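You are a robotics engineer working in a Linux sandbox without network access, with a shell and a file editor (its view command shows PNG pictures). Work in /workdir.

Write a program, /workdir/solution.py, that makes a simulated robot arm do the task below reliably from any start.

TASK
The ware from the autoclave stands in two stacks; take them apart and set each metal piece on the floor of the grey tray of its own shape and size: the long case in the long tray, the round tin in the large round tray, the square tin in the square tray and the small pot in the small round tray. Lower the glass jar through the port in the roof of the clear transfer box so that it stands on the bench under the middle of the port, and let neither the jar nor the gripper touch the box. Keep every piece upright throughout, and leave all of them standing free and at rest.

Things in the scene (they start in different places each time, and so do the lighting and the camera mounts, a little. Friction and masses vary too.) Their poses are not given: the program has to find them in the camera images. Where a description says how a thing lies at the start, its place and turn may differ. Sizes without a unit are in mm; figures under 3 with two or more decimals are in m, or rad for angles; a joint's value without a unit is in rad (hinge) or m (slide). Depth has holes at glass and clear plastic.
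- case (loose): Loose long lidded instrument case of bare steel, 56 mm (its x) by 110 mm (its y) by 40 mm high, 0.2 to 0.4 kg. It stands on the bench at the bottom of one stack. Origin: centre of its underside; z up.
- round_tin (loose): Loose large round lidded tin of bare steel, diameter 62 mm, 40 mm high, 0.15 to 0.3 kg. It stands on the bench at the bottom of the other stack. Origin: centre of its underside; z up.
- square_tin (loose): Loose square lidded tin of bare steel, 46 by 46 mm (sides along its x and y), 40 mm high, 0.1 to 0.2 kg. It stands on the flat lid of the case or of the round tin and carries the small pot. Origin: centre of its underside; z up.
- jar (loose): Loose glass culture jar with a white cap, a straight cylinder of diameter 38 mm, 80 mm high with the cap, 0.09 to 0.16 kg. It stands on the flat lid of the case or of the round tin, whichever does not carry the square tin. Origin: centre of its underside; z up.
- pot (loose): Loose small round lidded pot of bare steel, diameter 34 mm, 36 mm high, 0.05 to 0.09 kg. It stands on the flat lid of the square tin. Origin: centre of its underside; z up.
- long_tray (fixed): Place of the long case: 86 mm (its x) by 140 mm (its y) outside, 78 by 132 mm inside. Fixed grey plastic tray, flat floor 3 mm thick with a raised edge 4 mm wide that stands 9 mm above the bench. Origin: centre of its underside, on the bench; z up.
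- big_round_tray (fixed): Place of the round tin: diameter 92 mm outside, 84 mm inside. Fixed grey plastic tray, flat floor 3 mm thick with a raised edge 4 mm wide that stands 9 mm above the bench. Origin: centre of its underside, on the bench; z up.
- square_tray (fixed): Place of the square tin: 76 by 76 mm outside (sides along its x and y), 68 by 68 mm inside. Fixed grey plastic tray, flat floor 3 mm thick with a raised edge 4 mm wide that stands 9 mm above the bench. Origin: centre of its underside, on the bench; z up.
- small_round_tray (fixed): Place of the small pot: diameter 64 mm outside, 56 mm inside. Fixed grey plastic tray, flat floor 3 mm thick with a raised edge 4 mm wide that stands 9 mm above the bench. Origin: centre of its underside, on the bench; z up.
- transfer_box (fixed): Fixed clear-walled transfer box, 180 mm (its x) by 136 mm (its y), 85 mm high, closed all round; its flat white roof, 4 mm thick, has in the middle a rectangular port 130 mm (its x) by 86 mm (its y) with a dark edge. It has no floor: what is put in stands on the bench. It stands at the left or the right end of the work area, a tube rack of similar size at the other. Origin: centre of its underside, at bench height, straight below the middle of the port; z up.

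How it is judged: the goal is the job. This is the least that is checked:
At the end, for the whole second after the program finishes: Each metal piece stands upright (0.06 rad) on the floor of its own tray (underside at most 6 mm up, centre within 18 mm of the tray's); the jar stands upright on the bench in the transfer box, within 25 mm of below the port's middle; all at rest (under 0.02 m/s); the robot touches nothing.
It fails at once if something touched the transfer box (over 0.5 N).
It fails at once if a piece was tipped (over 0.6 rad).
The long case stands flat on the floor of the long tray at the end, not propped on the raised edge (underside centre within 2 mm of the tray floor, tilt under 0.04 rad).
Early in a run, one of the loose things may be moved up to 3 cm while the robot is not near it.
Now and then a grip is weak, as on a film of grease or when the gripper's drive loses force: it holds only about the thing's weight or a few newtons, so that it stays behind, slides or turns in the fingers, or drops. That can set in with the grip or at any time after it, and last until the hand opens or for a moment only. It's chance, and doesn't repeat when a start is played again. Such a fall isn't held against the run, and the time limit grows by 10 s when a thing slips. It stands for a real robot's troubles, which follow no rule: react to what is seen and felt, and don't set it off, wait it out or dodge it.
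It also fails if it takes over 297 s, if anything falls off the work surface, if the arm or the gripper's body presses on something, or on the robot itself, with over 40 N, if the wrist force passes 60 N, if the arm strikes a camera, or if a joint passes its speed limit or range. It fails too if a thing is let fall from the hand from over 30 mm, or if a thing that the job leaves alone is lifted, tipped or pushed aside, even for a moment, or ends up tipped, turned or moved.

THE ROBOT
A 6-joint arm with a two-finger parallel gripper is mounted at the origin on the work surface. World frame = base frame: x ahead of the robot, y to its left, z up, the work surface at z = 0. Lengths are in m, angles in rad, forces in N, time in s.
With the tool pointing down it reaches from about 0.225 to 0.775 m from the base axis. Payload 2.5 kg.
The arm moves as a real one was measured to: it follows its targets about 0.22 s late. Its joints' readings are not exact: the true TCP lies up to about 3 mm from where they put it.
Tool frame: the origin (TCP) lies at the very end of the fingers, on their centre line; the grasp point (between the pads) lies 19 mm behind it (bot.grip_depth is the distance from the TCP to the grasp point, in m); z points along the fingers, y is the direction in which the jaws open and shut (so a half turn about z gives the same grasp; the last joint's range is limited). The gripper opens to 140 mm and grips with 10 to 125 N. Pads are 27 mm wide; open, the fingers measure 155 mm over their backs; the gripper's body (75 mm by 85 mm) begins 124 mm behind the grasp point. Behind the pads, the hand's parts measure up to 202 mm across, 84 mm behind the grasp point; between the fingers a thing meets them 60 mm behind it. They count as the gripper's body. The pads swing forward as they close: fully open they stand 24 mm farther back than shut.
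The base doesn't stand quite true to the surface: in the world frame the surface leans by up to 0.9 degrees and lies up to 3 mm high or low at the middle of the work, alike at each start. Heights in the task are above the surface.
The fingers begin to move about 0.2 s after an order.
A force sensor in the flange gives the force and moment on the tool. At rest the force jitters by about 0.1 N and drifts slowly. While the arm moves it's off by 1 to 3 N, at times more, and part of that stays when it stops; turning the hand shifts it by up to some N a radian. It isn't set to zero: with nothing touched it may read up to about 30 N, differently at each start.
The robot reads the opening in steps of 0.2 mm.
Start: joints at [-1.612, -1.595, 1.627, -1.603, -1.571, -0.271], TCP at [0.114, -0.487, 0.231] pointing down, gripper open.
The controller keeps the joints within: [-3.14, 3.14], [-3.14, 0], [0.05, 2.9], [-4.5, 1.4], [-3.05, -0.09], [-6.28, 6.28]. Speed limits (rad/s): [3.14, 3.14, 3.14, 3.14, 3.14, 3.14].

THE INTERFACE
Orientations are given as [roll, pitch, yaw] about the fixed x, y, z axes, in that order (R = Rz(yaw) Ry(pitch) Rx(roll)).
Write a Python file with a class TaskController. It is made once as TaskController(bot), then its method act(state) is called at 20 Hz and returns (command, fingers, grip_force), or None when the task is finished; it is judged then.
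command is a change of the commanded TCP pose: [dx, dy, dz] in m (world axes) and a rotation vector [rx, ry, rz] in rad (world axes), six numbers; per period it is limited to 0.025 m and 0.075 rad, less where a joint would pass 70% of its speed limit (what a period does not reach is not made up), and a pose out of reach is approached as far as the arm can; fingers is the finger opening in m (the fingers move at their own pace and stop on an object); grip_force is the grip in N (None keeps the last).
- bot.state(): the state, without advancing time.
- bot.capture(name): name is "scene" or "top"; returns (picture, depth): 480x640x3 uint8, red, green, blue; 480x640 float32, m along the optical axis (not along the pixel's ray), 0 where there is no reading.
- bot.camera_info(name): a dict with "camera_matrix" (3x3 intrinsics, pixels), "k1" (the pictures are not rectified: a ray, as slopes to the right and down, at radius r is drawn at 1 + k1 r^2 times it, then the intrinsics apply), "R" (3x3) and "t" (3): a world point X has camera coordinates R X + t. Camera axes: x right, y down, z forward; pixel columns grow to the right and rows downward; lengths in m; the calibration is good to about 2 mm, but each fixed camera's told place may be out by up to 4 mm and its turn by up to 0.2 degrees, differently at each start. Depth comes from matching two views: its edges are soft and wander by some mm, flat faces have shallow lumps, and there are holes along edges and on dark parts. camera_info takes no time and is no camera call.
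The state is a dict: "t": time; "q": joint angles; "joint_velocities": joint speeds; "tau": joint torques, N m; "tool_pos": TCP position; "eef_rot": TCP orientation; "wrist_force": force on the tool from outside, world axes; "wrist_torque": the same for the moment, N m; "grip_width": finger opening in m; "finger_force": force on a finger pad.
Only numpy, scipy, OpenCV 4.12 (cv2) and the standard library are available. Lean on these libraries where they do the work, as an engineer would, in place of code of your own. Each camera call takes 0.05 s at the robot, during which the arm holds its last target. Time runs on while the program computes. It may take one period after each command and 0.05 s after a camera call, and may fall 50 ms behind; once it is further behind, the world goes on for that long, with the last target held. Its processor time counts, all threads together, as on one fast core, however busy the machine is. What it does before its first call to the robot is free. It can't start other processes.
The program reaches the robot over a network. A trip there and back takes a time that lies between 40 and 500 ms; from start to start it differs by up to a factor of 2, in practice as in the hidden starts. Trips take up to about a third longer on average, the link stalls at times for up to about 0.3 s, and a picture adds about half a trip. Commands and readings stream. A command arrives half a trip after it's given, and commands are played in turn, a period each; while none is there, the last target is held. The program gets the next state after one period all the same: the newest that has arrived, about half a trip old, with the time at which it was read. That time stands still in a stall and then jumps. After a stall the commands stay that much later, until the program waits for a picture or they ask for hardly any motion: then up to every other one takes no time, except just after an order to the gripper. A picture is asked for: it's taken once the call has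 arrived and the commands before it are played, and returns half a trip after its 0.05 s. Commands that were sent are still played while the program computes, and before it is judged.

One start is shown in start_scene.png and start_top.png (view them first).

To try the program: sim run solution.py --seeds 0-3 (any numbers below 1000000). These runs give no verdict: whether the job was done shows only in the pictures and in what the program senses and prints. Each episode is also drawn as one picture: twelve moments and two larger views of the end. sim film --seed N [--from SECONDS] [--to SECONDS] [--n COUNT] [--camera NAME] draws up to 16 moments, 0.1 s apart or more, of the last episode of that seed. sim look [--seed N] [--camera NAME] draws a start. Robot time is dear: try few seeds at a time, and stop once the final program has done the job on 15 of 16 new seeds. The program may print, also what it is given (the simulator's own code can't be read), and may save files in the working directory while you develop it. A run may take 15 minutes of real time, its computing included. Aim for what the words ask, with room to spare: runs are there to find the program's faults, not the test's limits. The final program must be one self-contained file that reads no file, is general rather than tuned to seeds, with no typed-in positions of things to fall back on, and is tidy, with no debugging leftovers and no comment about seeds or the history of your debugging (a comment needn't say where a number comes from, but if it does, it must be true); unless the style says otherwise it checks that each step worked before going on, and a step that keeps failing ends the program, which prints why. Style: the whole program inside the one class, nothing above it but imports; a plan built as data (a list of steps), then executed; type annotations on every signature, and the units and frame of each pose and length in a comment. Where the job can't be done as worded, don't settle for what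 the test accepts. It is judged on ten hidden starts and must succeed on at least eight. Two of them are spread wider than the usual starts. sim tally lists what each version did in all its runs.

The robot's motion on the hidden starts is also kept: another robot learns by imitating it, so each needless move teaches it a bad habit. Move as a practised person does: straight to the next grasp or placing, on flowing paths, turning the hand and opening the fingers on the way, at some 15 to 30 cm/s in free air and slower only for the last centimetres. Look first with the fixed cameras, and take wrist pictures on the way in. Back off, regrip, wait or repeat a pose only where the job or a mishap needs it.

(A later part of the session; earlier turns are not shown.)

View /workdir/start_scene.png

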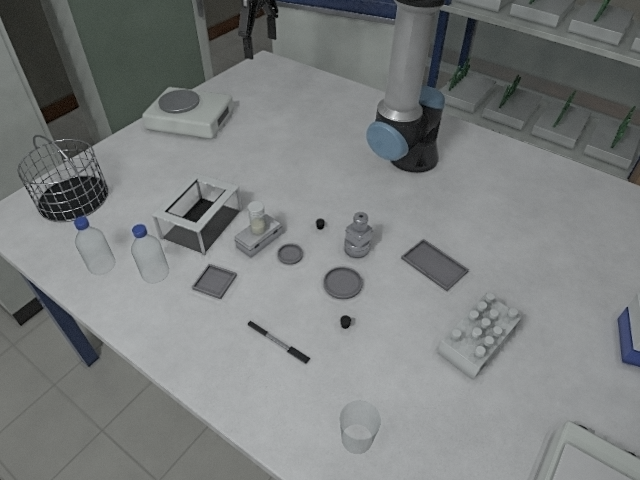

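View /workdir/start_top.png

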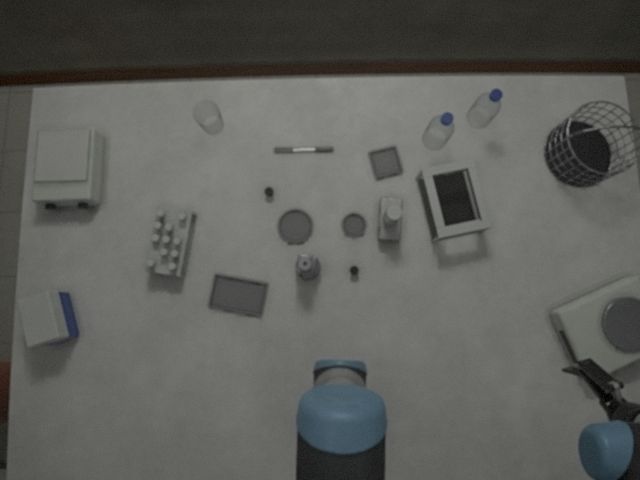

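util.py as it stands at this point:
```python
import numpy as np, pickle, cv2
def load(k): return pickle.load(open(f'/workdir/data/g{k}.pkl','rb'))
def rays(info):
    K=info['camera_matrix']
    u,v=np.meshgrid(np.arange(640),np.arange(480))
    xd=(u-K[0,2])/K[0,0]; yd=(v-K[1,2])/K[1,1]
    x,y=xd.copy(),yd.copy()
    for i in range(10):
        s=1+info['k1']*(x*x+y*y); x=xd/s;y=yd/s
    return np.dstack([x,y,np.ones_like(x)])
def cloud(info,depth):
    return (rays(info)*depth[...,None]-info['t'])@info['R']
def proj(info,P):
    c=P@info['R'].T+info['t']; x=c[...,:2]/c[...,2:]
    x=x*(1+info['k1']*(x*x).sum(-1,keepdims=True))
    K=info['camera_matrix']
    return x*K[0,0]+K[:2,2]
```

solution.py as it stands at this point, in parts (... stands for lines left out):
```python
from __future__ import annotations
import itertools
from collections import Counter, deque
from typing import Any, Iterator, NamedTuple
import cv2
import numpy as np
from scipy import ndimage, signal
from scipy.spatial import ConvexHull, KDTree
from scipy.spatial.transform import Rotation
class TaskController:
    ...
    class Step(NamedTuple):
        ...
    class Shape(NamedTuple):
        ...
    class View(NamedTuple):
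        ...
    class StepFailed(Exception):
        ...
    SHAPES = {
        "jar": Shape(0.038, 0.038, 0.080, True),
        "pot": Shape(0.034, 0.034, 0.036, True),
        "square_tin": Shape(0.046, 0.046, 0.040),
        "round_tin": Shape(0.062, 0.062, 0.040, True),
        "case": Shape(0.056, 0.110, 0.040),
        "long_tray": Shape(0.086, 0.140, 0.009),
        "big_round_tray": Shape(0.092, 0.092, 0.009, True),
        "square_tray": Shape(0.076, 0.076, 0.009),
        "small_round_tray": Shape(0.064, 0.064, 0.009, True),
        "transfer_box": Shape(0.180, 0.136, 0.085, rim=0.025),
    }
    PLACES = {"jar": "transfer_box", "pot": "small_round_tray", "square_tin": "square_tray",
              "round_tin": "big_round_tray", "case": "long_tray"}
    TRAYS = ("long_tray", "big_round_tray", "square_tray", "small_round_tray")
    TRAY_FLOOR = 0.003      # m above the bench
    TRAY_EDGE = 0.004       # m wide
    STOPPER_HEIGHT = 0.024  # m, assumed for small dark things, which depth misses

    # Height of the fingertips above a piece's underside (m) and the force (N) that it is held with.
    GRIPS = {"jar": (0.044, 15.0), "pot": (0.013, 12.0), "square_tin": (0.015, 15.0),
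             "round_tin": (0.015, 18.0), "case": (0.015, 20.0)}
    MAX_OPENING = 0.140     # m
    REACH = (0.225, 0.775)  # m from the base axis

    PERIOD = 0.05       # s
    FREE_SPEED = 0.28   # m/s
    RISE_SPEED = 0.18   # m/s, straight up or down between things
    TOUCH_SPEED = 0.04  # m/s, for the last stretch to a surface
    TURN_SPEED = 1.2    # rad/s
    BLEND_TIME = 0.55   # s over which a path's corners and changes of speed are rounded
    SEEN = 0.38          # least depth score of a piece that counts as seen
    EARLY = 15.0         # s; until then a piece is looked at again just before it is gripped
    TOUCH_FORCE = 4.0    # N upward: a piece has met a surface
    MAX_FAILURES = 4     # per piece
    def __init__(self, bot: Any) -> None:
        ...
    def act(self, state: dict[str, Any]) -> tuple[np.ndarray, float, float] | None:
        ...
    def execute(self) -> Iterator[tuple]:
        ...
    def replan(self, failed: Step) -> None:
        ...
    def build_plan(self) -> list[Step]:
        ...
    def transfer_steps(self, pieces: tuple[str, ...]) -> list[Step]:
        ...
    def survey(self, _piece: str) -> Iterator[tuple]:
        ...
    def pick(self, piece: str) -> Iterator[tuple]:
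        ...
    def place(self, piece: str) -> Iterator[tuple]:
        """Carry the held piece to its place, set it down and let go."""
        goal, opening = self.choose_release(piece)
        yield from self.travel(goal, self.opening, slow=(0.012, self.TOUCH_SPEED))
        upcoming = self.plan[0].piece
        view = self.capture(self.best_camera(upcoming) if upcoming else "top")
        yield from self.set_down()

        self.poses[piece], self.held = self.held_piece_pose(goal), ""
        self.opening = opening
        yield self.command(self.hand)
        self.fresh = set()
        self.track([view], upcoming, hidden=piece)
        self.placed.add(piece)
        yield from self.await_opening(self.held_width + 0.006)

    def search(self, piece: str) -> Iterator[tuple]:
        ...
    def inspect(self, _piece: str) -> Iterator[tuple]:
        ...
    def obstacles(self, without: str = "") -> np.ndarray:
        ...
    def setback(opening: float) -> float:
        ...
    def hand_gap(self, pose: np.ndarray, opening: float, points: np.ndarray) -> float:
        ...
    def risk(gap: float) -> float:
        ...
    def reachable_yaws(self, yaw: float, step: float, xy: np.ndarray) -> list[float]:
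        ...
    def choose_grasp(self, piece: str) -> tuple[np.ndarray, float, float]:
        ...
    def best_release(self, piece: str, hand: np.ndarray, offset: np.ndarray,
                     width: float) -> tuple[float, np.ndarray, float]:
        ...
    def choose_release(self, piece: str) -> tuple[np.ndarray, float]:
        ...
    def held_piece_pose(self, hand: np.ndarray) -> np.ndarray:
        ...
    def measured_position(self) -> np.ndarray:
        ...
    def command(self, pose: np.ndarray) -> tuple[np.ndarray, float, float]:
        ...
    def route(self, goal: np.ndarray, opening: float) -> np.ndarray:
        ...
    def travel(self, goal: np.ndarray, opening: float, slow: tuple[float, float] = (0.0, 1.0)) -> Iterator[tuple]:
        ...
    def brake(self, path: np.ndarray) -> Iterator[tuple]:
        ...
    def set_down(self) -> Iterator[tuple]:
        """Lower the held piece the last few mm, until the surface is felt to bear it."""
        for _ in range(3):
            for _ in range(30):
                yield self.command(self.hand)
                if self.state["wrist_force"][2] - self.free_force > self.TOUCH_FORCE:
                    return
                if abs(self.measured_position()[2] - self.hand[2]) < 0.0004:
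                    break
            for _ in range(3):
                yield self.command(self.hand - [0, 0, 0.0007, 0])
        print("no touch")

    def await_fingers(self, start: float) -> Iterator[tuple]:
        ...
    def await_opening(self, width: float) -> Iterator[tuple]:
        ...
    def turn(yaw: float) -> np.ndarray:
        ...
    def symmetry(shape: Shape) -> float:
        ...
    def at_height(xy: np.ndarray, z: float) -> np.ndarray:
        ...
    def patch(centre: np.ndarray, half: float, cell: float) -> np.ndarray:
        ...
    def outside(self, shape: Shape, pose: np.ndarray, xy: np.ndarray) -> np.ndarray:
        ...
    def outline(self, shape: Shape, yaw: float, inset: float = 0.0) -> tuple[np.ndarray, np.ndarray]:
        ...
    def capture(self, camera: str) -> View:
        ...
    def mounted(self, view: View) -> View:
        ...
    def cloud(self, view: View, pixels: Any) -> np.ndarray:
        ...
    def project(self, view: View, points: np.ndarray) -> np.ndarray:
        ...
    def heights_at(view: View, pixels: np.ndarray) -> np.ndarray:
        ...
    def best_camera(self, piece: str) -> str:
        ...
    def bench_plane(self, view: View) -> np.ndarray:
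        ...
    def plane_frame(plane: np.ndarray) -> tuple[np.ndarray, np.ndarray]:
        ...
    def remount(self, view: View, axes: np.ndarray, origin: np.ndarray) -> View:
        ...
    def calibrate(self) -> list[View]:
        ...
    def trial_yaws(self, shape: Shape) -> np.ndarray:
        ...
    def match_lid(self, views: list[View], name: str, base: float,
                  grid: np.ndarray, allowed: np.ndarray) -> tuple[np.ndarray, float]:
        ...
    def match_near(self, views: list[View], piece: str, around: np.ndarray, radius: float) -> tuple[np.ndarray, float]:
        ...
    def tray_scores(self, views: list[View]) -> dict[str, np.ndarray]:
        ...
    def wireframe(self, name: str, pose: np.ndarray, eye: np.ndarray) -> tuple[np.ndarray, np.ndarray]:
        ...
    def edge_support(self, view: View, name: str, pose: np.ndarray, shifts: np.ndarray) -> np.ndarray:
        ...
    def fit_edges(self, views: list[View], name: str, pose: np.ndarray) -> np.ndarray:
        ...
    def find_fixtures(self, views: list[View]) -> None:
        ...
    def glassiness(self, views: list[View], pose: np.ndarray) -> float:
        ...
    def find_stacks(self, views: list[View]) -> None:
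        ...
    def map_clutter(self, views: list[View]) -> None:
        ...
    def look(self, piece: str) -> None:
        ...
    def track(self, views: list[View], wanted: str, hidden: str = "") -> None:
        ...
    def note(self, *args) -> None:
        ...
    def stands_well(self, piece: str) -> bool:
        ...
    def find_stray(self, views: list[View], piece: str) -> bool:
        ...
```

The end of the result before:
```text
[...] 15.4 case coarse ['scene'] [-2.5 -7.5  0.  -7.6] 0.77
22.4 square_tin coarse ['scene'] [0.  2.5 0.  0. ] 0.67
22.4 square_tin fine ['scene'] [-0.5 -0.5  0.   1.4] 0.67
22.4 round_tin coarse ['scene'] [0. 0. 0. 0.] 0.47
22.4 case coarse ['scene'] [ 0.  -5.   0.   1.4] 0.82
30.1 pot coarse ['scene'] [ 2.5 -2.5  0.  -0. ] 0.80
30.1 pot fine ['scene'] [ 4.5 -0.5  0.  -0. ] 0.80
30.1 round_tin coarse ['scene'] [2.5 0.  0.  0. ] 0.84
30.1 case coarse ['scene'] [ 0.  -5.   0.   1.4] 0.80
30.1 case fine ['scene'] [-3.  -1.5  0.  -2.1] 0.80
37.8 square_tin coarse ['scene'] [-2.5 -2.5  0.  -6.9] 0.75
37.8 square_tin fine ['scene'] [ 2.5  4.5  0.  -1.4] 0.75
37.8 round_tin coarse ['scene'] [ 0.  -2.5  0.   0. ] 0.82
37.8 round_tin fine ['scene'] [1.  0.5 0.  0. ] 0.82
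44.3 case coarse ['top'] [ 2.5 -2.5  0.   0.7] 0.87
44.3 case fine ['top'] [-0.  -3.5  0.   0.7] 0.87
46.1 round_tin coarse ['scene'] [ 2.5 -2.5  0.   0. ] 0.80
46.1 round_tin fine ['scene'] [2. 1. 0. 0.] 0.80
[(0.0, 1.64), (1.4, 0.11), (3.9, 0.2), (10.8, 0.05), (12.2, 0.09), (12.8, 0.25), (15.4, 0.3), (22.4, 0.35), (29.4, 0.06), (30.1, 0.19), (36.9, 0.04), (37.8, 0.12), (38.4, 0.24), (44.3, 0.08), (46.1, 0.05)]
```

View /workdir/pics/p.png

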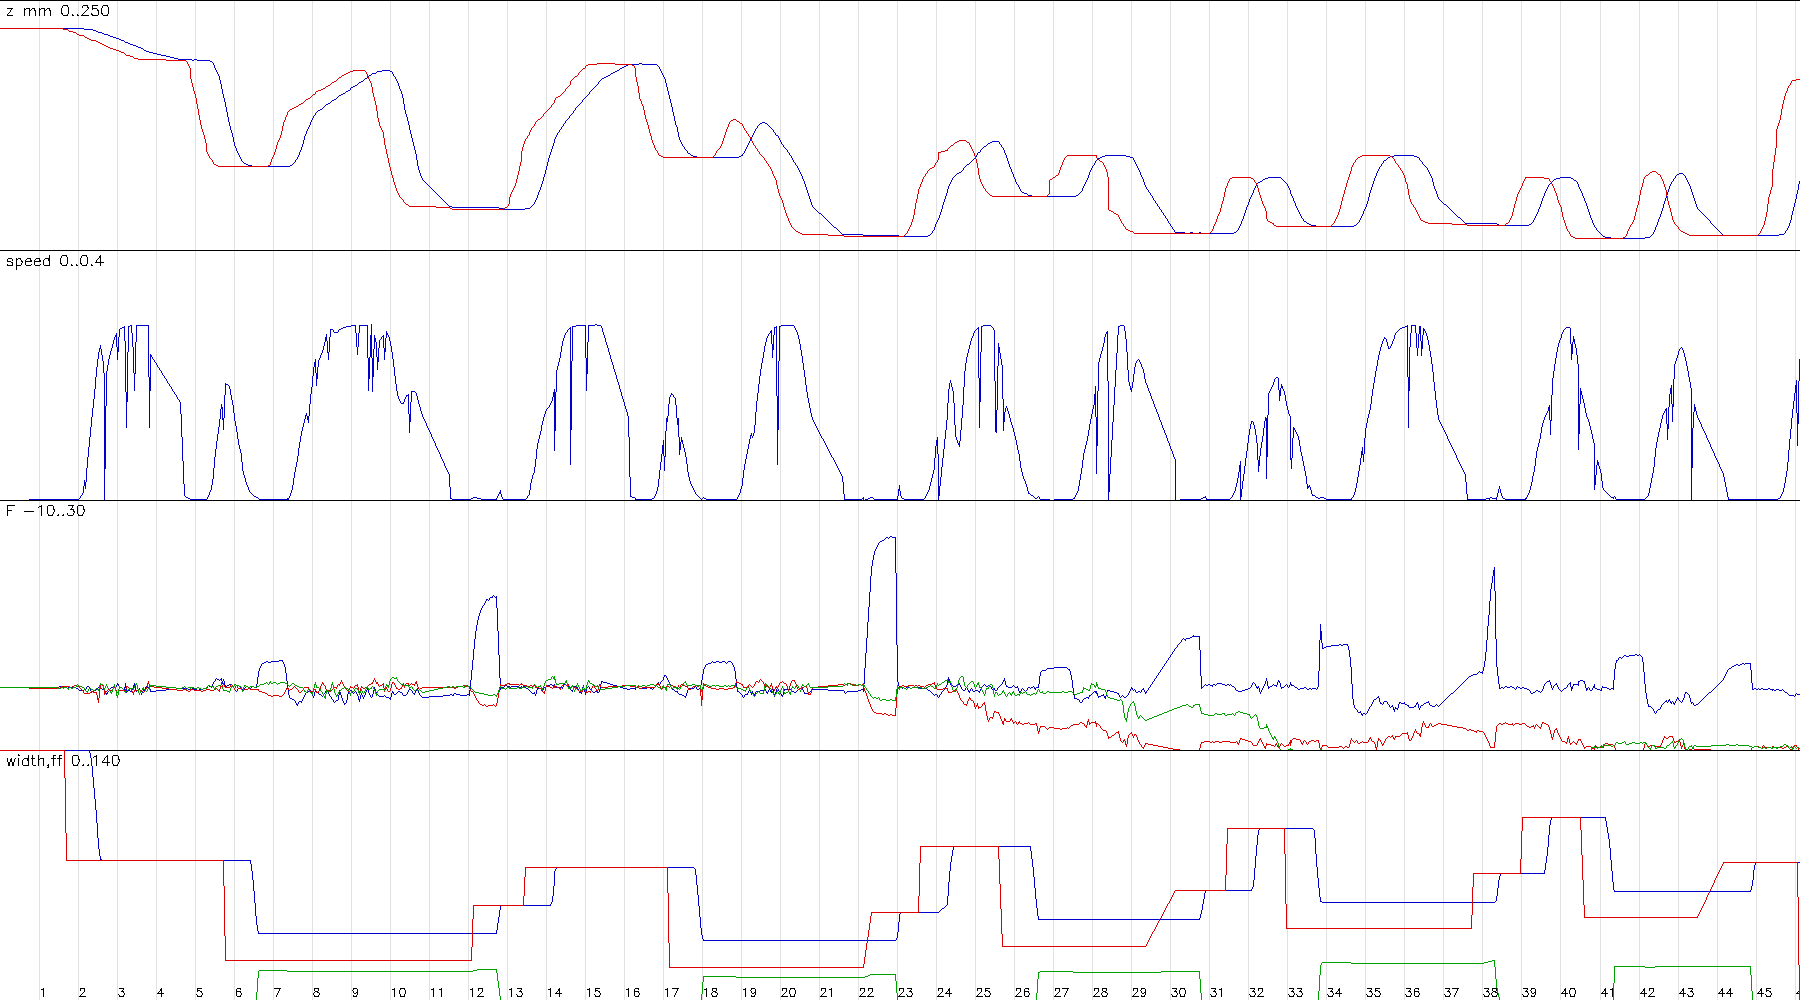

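```bash
cd /workdir; python3 - <<'E'
import pickle,numpy as np,cv2
np.set_printoptions(suppress=True,linewidth=200,precision=1)
L=pickle.load(open('logs/000.pkl','rb'))
for s in L['steps']:
    t=s['state']['t']
    if 16.9<t<18.4 or 20.9<t<23.3 or 33.5<t<34.3: print('%.2f'%t,(s['meas']-s['hand'][:3])*1e3,'%.1f'%(s['hand'][2]*1e3),s['state']['wrist_force'],'%.1f %.1f %.1f'%(s['state']['grip_width']*1e3,s['cmd'][1]*1e3,s['state']['finger_force']))
from util import proj
T=[]
for c in L['caps']:
    if c['n']=='scene' and c['t']>0:
        u=proj(L['info']['scene'],c['hand'][:3]+[0,0,0.04]).astype(int); im=cv2.copyMakeBorder(c['im'],99,99,99,99,0)
        T.append(cv2.resize(im[u[1]+39:u[1]+159,u[0]+39:u[0]+159,::-1],None,fx=4,fy=4,interpolation=cv2.INTER_CUBIC))
T=(T+T)[:8]
cv2.imwrite('pics/a.png',np.vstack([np.hstack(T[:4]),np.hstack(T[4:])]))
E
```

View /workdir/pics/a.png

```text
16.92 [ 0.1  0.4 87.4] 94.6 [ 2.8  4.2 -6.7] 74.0 74.0 0.0
16.97 [ 0.2  0.4 85.4] 93.4 [ 2.2  4.  -6.2] 74.0 74.0 0.0
17.02 [ 0.3  0.3 81.3] 92.7 [ 2.4  4.5 -5.9] 74.0 74.0 0.0
17.03 [ 0.4  0.3 79.7] 92.4 [ 2.4  4.3 -5.2] 74.0 74.0 0.0
17.08 [ 0.5  0.2 73.2] 92.3 [ 2.5  3.9 -5.4] 74.0 74.0 0.0
17.12 [ 0.5  0.2 68.2] 92.3 [ 2.7  4.7 -5.8] 74.0 74.0 0.0
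17.16 [ 0.5  0.1 61.4] 92.3 [ 2.4  4.8 -6.3] 74.0 18.0 0.0
17.21 [ 0.5  0.1 52.9] 92.3 [ 2.7  4.1 -7.3] 74.0 18.0 0.0
17.32 [ 0.4  0.  33.9] 92.3 [ 2.3  4.3 -7.7] 74.0 18.0 0.0
17.36 [ 0.4 -0.  29.1] 92.3 [ 2.2  3.9 -7.8] 74.0 18.0 0.0
17.41 [ 0.3 -0.  22.6] 92.3 [ 2.7  4.  -8.1] 74.0 18.0 0.0
17.43 [ 0.3 -0.  19.7] 92.3 [ 2.3  4.  -8.3] 74.0 18.0 0.0
17.48 [ 0.2 -0.  14.7] 92.3 [ 2.9  4.4 -8.3] 74.0 18.0 0.0
17.57 [ 0.1 -0.   8.4] 92.3 [ 2.5  5.3 -8.7] 74.0 18.0 0.0
17.62 [ 0.  -0.   5.8] 92.3 [ 2.6  4.6 -7.8] 74.0 18.0 0.0
17.66 [ 0.  -0.   4.2] 92.3 [ 2.1  4.5 -7.3] 74.0 18.0 0.0
17.71 [ 0.  -0.   2.8] 92.3 [ 2.1  4.5 -7.3] 74.0 18.0 0.0
17.77 [-0.  -0.   1.6] 92.3 [ 2.5  4.8 -7.2] 74.0 18.0 0.0
17.82 [-0. -0.  1.] 92.3 [ 2.7  4.5 -7. ] 73.1 18.0 0.0
17.88 [-0.  -0.   0.7] 92.3 [ 2.6  4.6 -7.5] 62.0 18.0 0.0
17.93 [ 0.  -0.   0.4] 92.3 [ 2.7  4.6 -7.2] 49.5 18.0 0.0
17.95 [-0.  -0.   0.3] 92.3 [ 2.7  4.7 -7.1] 43.4 18.0 0.0
17.98 [ 0.  -0.   0.3] 92.3 [-0.5  3.6 -6.5] 37.0 18.0 0.4
18.02 [ 0.2 -0.   0.4] 92.3 [ 3.   4.5 -4.4] 33.1 18.0 13.0
18.12 [ 0.2 -0.   0.3] 92.3 [ 2.5  4.7 -3.4] 33.1 18.0 13.0
18.18 [ 0.2 -0.   0.3] 92.3 [ 2.4  4.5 -3.3] 33.1 18.0 13.0
18.23 [ 0.2 -0.   0.3] 92.3 [ 2.2  4.4 -3.1] 33.1 18.0 13.0
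18.26 [ 0.2 -0.   0. ] 92.6 [ 2.3  4.5 -2.9] 33.1 18.0 13.0
18.29 [ 0.2 -0.  -0.8] 93.5 [ 2.3  4.6 -3.1] 33.1 18.0 13.0
18.34 [ 0.2 -0.  -2.7] 95.3 [ 2.2  4.4 -3.1] 33.1 18.0 13.0
18.38 [ 0.2 -0.1 -5.7] 98.3 [ 2.1  4.7 -2.9] 33.1 18.0 13.0
21.60 [-0.  -0.   0.8] 14.6 [ 2.9  4.5 -7.6] 33.1 18.0 12.7
21.65 [-0.  -0.   1.5] 13.9 [ 2.8  4.8 -7.8] 33.1 18.0 12.7
21.68 [-0.  -0.   2.1] 13.2 [ 2.8  4.7 -8. ] 33.1 18.0 12.7
21.72 [-0.  -0.   2.1] 13.2 [ 3.   4.6 -7.8] 33.1 18.0 12.7
21.77 [-0.  -0.   2.1] 13.2 [ 3.   4.9 -7.7] 33.1 18.0 12.7
21.85 [-0.  -0.   2.1] 13.2 [ 2.9  4.6 -7.7] 33.1 18.0 12.7
21.90 [-0.  -0.   2.1] 13.2 [ 2.7  4.7 -7.8] 33.1 18.0 12.7
21.95 [-0.  -0.   2.1] 13.2 [ 2.7  4.6 -7.8] 33.1 18.0 12.7
22.00 [-0.  -0.   2.1] 13.2 [ 2.7  4.7 -7.6] 33.1 18.0 12.7
22.03 [-0.  -0.   2.1] 13.2 [ 2.8  4.7 -7.5] 33.1 18.0 12.7
22.08 [ 0. -0.  2.] 13.2 [ 2.8  4.6 -7.5] 33.1 18.0 12.7
22.14 [-0.  -0.   1.8] 13.2 [ 3.   4.6 -7.6] 33.1 18.0 12.7
22.15 [-0.  -0.   1.8] 13.2 [ 2.6  4.7 -7.8] 33.1 18.0 12.7
22.15 [-0.  -0.   1.8] 13.2 [ 2.6  4.7 -7.8] 33.1 18.0 12.7
22.15 [-0.  -0.   1.8] 13.2 [ 2.6  4.7 -7.8] 33.1 18.0 12.7
22.34 [0.6 0.3 1.4] 13.2 [-0.9  2.8 11.9] 33.1 49.1 14.1
22.39 [0.7 0.4 1.4] 13.2 [-1.5  2.6 13.7] 33.1 49.1 14.3
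22.42 [0.8 0.4 1.4] 13.2 [-1.6  2.6 14.4] 33.1 49.1 14.3
22.47 [0.8 0.4 1.4] 13.2 [-1.8  2.5 15.1] 33.1 49.1 14.4
22.52 [0.9 0.5 1.4] 13.2 [-1.9  2.7 15.9] 33.1 49.1 14.4
22.57 [0.9 0.5 1.3] 13.2 [-1.7  2.2 16.3] 33.1 49.1 14.4
22.62 [0.9 0.5 1.4] 13.2 [-1.9  2.3 16.5] 33.1 49.1 14.4
22.68 [0.9 0.5 1.4] 13.2 [-1.8  2.3 16.5] 33.1 49.1 14.5
22.74 [0.9 0.5 1.3] 13.2 [-2.   2.1 16.9] 33.1 49.1 14.5
22.79 [0.9 0.5 1.3] 13.2 [-2.1  2.2 16.8] 33.1 49.1 14.5
22.83 [0.9 0.5 1.4] 13.2 [-2.   2.3 17.1] 33.1 49.1 14.5
22.88 [0.9 0.5 1.3] 13.2 [-2.1  2.2 16.8] 33.1 49.1 14.5
22.95 [0.9 0.4 1.3] 13.2 [-2.1  2.2 16.9] 33.1 49.1 14.5
23.00 [0.9 0.5 1.3] 13.2 [ 2.5  4.6 -6. ] 35.3 49.1 0.0
23.05 [0.2 0.1 0.4] 13.2 [ 2.1  3.9 -7.1] 46.9 49.1 0.0
23.10 [0.  0.  0.1] 13.2 [ 2.6  4.2 -7.2] 49.1 49.1 0.0
23.14 [ 0.   0.  -0.3] 13.5 [ 2.7  4.2 -7.2] 49.1 49.1 0.0
23.19 [ 0.  -0.  -1.2] 14.4 [ 2.6  4.1 -7. ] 49.1 49.1 0.0
23.24 [ 0. -0. -3.] 16.2 [ 2.5  4.  -7.1] 49.1 49.1 0.0
23.29 [ 0. -0. -6.] 19.2 [ 2.7  4.3 -7.1] 49.1 49.1 0.0
33.52 [ 0.1 -0.3  3.2] 23.3 [-6.7 -7.1 -7.4] 95.9 40.0 0.0
33.57 [ 0.  -0.2  2. ] 23.3 [-6.2 -7.2 -7.3] 95.9 40.0 0.0
33.62 [ 0.  -0.1  1.3] 23.3 [-6.1 -7.1 -7.4] 95.9 40.0 0.0
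33.64 [ 0.  -0.1  1.1] 23.3 [-6.  -7.1 -7.3] 95.9 40.0 0.0
33.69 [ 0.  -0.1  0.7] 23.3 [-6.3 -7.  -7.3] 95.0 40.0 0.0
33.77 [ 0.  -0.   0.4] 23.3 [-6.  -7.1 -7.4] 77.7 40.0 0.0
33.82 [-0.   0.   0.2] 23.3 [-6.  -7.2 -7. ] 65.3 40.0 0.0
33.87 [ 0.2 -0.1  0.3] 23.3 [-9.3 -5.7  2.9] 55.0 40.0 18.5
33.92 [ 0.3 -0.2  0.4] 23.3 [-6.9 -7.4 -0.9] 54.8 40.0 21.0
34.00 [ 0.3 -0.1  0.4] 23.3 [-6.9 -7.2 -0.6] 54.8 40.0 21.0
34.05 [ 0.3 -0.2  0.4] 23.4 [-7.3 -7.1 -0.5] 54.8 40.0 21.0
34.10 [ 0.3 -0.1  0.1] 23.7 [-7.2 -7.1 -0.6] 54.8 40.0 21.0
34.14 [ 0.3 -0.1 -0.8] 24.5 [-7.2 -7.2 -0.4] 54.8 40.0 21.0
34.18 [ 0.3 -0.1 -2.6] 26.3 [-7.3 -6.8 -0.4] 54.8 40.0 21.0
34.23 [ 0.3 -0.2 -5.6] 29.3 [-7.1 -6.9 -0.4] 54.8 40.0 21.0
34.29 [  0.3  -0.2 -10.1] 33.8 [-7.3 -7.  -0.3] 54.8 40.0 21.0
```

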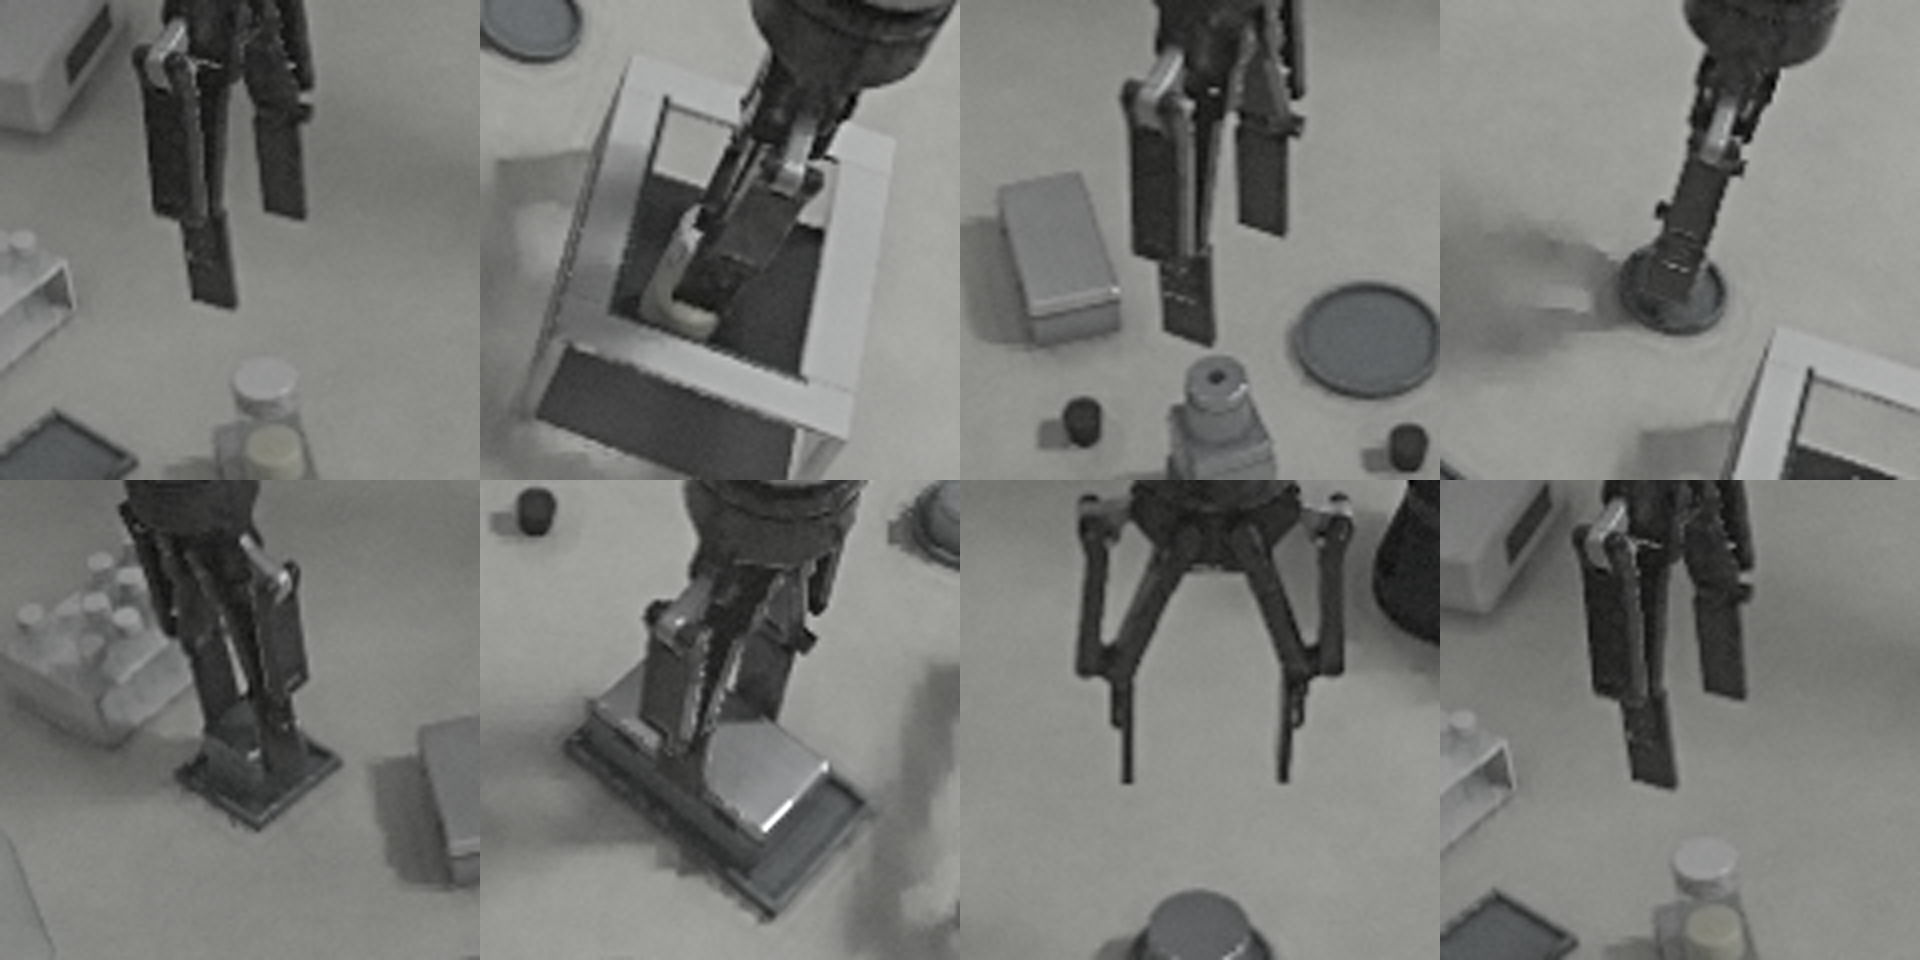

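```bash
cd /workdir; export OMP_NUM_THREADS=1 OPENBLAS_NUM_THREADS=1; python3 - <<'E'
s=open('solution.py').read()
def rep(a,b):
    global s
    assert s.count(a)==1,a
    s=s.replace(a,b)
rep('''{"jar": (0.044, 15.0), "pot": (0.013, 12.0), "square_tin": (0.015, 15.0),
             "round_tin": (0.015, 18.0), "case": (0.015, 20.0)}''','''{"jar": (0.044, 12.0), "pot": (0.013, 12.0), "square_tin": (0.015, 12.0),
             "round_tin": (0.015, 15.0), "case": (0.015, 16.0)}''')
rep('self.travel(goal, self.opening, slow=(0.012','self.travel(goal - [0, 0, 0.0008, 0], self.opening, slow=(0.012')
rep('[0, 0, 0.0007, 0]','[0, 0, 0.0005, 0]')
open('solution.py','w').write(s)
E
cat solution.py hook.py > dev.py; sim run dev.py --seeds 1-6; cat > notes.py <<'E'
import pickle,sys,numpy as np
np.set_printoptions(suppress=True,linewidth=200,precision=1)
for a in sys.argv[1:]:
    L=pickle.load(open(f'logs/{int(a):03d}.pkl','rb')); print('== log',a,[(c['n'][0],round(c['t'],1)) for c in L['caps']])
    for t,p,k,c,o,n,s in L['notes']:
        e=(n-o)*[1e3,1e3,1e3,57.3]
        if k!='coarse' or s<0.38 or np.hypot(*e[:2])>9: print('  %.1f'%t,p,k,c,e,'%.2f'%s)
    S=L['steps']; r=[]
    for a,b in zip(S,S[1:]):
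        if b['held'] and not a['held']: r.append('%s w%.1f'%(b['held'],b['state']['grip_width']*1e3))
    print('  ',r)
E
python3 notes.py 1 2 3 4 5 6
```

```text
seed 1: ran (50.04 s, 0.27 s of it while the program computed)
  peaks (forces smoothed over 0.04 s; joint_speed as a share of its limit): {'wrist_N': 24.86, 'joint_speed': 0.21}
  printed:
    /workdir/logs/002.pkl
    47.6 s: every piece stands at its place.
seed 2: ran (49.83 s, 0.33 s of it while the program computed)
  peaks (forces smoothed over 0.04 s; joint_speed as a share of its limit): {'wrist_N': 41.17, 'joint_speed': 0.29}
  printed:
    /workdir/logs/001.pkl
    no touch
    no touch
    47.9 s: every piece stands at its place.
seed 3: ran (50.93 s, 0.64 s of it while the program computed)
  peaks (forces smoothed over 0.04 s; joint_speed as a share of its limit): {'wrist_N': 21.98, 'joint_speed': 0.4}
  printed:
    /workdir/logs/004.pkl
    no touch
    48.5 s: every piece stands at its place.
seed 4: ran (47.83 s, 0.52 s of it while the program computed)
  peaks (forces smoothed over 0.04 s; joint_speed as a share of its limit): {'wrist_N': 18.98, 'joint_speed': 0.33}
  printed:
    /workdir/logs/003.pkl
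    45.7 s: every piece stands at its place.
seed 5: ran (58.38 s, 0.42 s of it while the program computed)
  peaks (forces smoothed over 0.04 s; joint_speed as a share of its limit): {'wrist_N': 14.65, 'joint_speed': 0.29}
  printed:
    /workdir/logs/005.pkl
    no touch
    37.2 s: place round_tin failed: it slipped from the fingers
    56.0 s: every piece stands at its place.
seed 6: ran (57.1 s, 0.83 s of it while the program computed)
  peaks (forces smoothed over 0.04 s; joint_speed as a share of its limit): {'wrist_N': 34.04, 'joint_speed': 0.27}
  printed:
    /workdir/logs/006.pkl
    25.3 s: place square_tin failed: it slipped from the fingers
    38.3 s: place case failed: it slipped from the fingers
    54.9 s: every piece stands at its place.
seed 1 drawn, picture: /workdir/pics/film_27_1.png
seed 2 drawn, picture: /workdir/pics/film_27_2.png
seed 3 drawn, picture: /workdir/pics/film_27_3.png
seed 4 drawn, picture: /workdir/pics/film_27_4.png
seed 5 drawn, picture: /workdir/pics/film_27_5.png
seed 6 drawn, picture: /workdir/pics/film_27_6.png
6 run
== log 1 [('t', 0.0), ('s', 0.0), ('s', 4.9), ('s', 10.6), ('s', 15.3), ('s', 22.0), ('s', 30.3), ('s', 36.9), ('t', 45.4), ('s', 47.9)]
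  4.9 pot fine ['scene'] [-1.  -0.5  0.   0. ] 0.67
  13.0 jar fine ['scene'] [-1.5 -2.   0.   0. ] 0.53
  15.3 jar fine ['scene'] [-1. -1.  0.  0.] 0.57
  15.3 pot fine ['scene'] [0.5 2.  0.  0. ] 0.67
  24.3 square_tin fine ['scene'] [-1.   0.   0.   0.7] 0.75
  31.1 jar fine ['scene'] [ 2.5 -0.5  0.  -9.9] 0.67
  31.1 round_tin fine ['scene'] [ 0.5 -2.5  0.   0. ] 0.87
  37.6 square_tin fine ['scene'] [3.5 3.5 0.  1.3] 0.86
  37.6 case fine ['scene'] [-5.   1.   0.  -0.7] 0.79
  46.1 round_tin fine ['top'] [ 2.  2.  0. -0.] 0.77
  47.9 case fine ['scene'] [3.  4.  0.  1.4] 0.77
   ['pot w33.1', 'jar w37.4', 'square_tin w45.8', 'round_tin w61.1', 'case w109.3']
== log 2 [('t', 0.0), ('s', 0.0), ('s', 4.6), ('s', 9.8), ('s', 13.3), ('s', 20.7), ('t', 28.4), ('s', 31.6), ('s', 36.9), ('t', 44.5), ('s', 47.6)]
  4.6 pot fine ['scene'] [-5.  -6.5  0.   0. ] 0.67
  10.7 jar fine ['scene'] [-0.5 -1.5  0.   0. ] 0.64
  13.3 jar fine ['scene'] [-1.  -0.5  0.   0. ] 0.64
  13.3 pot fine ['scene'] [-2.5  1.5  0.   0. ] 0.68
  21.7 square_tin fine ['scene'] [ 1.   4.5  0.  -1.5] 0.75
  29.4 jar fine ['top'] [-1.5  3.   0.   0.5] 0.53
  29.4 round_tin coarse ['top'] [2.5 0.  0.  0. ] 0.34
  31.6 square_tin fine ['scene'] [-4.  -1.5  0.  88.6] 0.86
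  31.6 round_tin fine ['scene'] [ 0.5 -1.5  0.   0. ] 0.81
  37.9 case fine ['scene'] [ 0.  -1.   0.  -0.7] 0.76
  45.6 round_tin fine ['top'] [ 1.5 -1.5  0.  -0. ] 0.85
  47.6 case fine ['scene'] [-4.  -2.   0.   0.7] 0.85
   ['pot w33.1', 'jar w37.4', 'square_tin w45.6', 'round_tin w61.1', 'case w55.4']
== log 3 [('t', 0.0), ('s', 0.0), ('s', 4.4), ('s', 11.1), ('s', 15.7), ('s', 20.9), ('s', 28.2), ('s', 35.2), ('t', 43.0), ('s', 45.7)]
  4.4 jar fine ['scene'] [-0.5  0.   0.   0. ] 0.57
  11.9 pot fine ['scene'] [0. 0. 0. 0.] 0.66
  15.7 jar fine ['scene'] [-2.   1.   0.   6.9] 0.46
  15.7 pot fine ['scene'] [-0.5  1.   0.   0. ] 0.63
  21.6 square_tin fine ['scene'] [-1.   0.5  0.  -1.3] 0.84
  29.0 pot fine ['scene'] [-2.5  0.   0.  -0. ] 0.78
  29.0 round_tin fine ['scene'] [1.5 0.  0.  0. ] 0.78
  36.2 square_tin coarse ['scene'] [ 17.5 -35.    0.  -30.4] 0.15
  36.2 case fine ['scene'] [3.  2.5 0.  1.4] 0.78
  43.8 square_tin fine ['top'] [ -2.    3.    0.  -91.3] 0.80
  43.8 round_tin fine ['top'] [-2.5 -0.5  0.  -0. ] 0.84
  45.7 case fine ['scene'] [  1.5   3.5   0.  181.3] 0.77
   ['jar w37.2', 'pot w33.1', 'square_tin w45.6', 'round_tin w61.1', 'case w55.4']
== log 4 [('t', 0.0), ('s', 0.0), ('s', 4.7), ('s', 10.4), ('s', 16.5), ('s', 22.8), ('s', 29.7), ('s', 37.6), ('t', 45.5), ('s', 48.5)]
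  4.7 pot fine ['scene'] [ 0.  -0.5  0.   0. ] 0.50
  13.5 jar fine ['scene'] [-1.  -1.5  0.   0. ] 0.55
  16.5 jar fine ['scene'] [-1. -1.  0.  0.] 0.61
  16.5 pot fine ['scene'] [ 0.5 -3.   0.   0. ] 0.73
  16.5 square_tin coarse ['scene'] [ 5. 10.  0.  0.] 0.62
  23.7 square_tin fine ['scene'] [ 6.   4.5  0.  -3.4] 0.68
  30.7 jar fine ['scene'] [ 0.5  0.   0.  20.1] 0.43
  30.7 case fine ['scene'] [-2. -2.  0.  2.] 0.73
  38.6 square_tin fine ['scene'] [ 4.5 -2.   0.  89.3] 0.86
  38.6 round_tin fine ['scene'] [-0.5 -0.5  0.   0. ] 0.77
  46.5 case fine ['top'] [0.  0.5 0.  0.7] 0.84
  48.5 round_tin fine ['scene'] [ 2.  -2.5  0.  -0. ] 0.84
   ['pot w33.1', 'jar w37.2', 'square_tin w45.6', 'case w109.3', 'round_tin w61.1']
== log 5 [('t', 0.0), ('s', 0.0), ('s', 4.7), ('s', 11.1), ('s', 15.8), ('s', 21.1), ('s', 30.8), ('s', 38.1), ('t', 38.1), ('s', 45.4), ('t', 53.1), ('s', 56.0)]
  4.7 jar fine ['scene'] [-0.  0.  0.  0.] 0.56
  12.0 pot fine ['scene'] [ 0. -1.  0.  0.] 0.65
  15.8 jar fine ['scene'] [1.  1.  0.  4.7] 0.41
  15.8 pot fine ['scene'] [ 0. -1.  0.  0.] 0.70
  23.9 square_tin fine ['scene'] [-0.5 -2.   0.  87.1] 0.78
  31.8 pot fine ['scene'] [ 2.5 -3.   0.  -0. ] 0.82
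  31.8 round_tin fine ['scene'] [-1.5 -1.   0.   0. ] 0.84
  38.1 round_tin stray ['scene', 'top'] [0. 0. 0. 0.] 0.80
  38.1 square_tin fine ['scene', 'top'] [ 0.   2.5  0.  -3.4] 0.85
  46.3 case fine ['scene'] [ 0.5 -0.5  0.   0.7] 0.80
  54.0 round_tin fine ['top'] [ 3.5  1.   0.  -0. ] 0.87
  56.0 case fine ['scene'] [ 4.5 -0.5  0.  -0. ] 0.80
   ['jar w37.2', 'pot w33.1', 'square_tin w45.6', 'round_tin w61.1', 'round_tin w61.1', 'case w109.3']
== log 6 [('t', 0.0), ('s', 0.0), ('s', 3.7), ('s', 10.5), ('s', 14.6), ('s', 19.5), ('s', 26.5), ('t', 26.5), ('s', 32.2), ('s', 39.3), ('t', 39.3), ('s', 45.7), ('t', 52.4), ('s', 54.9)]
  3.7 jar fine ['scene'] [1. 0. 0. 0.] 0.54
  11.2 pot fine ['scene'] [-0.5  0.   0.   0. ] 0.66
  14.6 jar fine ['scene'] [ 1.5 -0.5  0.  -1.4] 0.67
  14.6 pot fine ['scene'] [0. 1. 0. 0.] 0.63
  14.6 case coarse ['scene'] [  7.5 -15.    0.  167.5] 0.37
  20.1 square_tin fine ['scene'] [-1.  -0.5  0.  -2.7] 0.76
  26.5 square_tin stray ['scene', 'top'] [0. 0. 0. 0.] 0.83
  26.5 pot fine ['scene', 'top'] [1.  1.5 0.  0. ] 0.81
  32.9 case fine ['scene'] [0. 0. 0. 0.] 0.76
  39.3 case stray ['scene', 'top'] [0. 0. 0. 0.] 0.74
  39.3 square_tin fine ['scene', 'top'] [ 1.   0.   0.  88.6] 0.85
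  46.4 round_tin fine ['scene'] [0.5 0.5 0.  0. ] 0.86
  53.2 case fine ['top'] [ 2. -1.  0.  0.] 0.81
  54.9 round_tin fine ['scene'] [-1.  -1.5  0.   0. ] 0.83
   ['jar w37.2', 'pot w33.1', 'square_tin w45.6', 'square_tin w45.6', 'case w55.4', 'case w55.2', 'round_tin w61.1']
```

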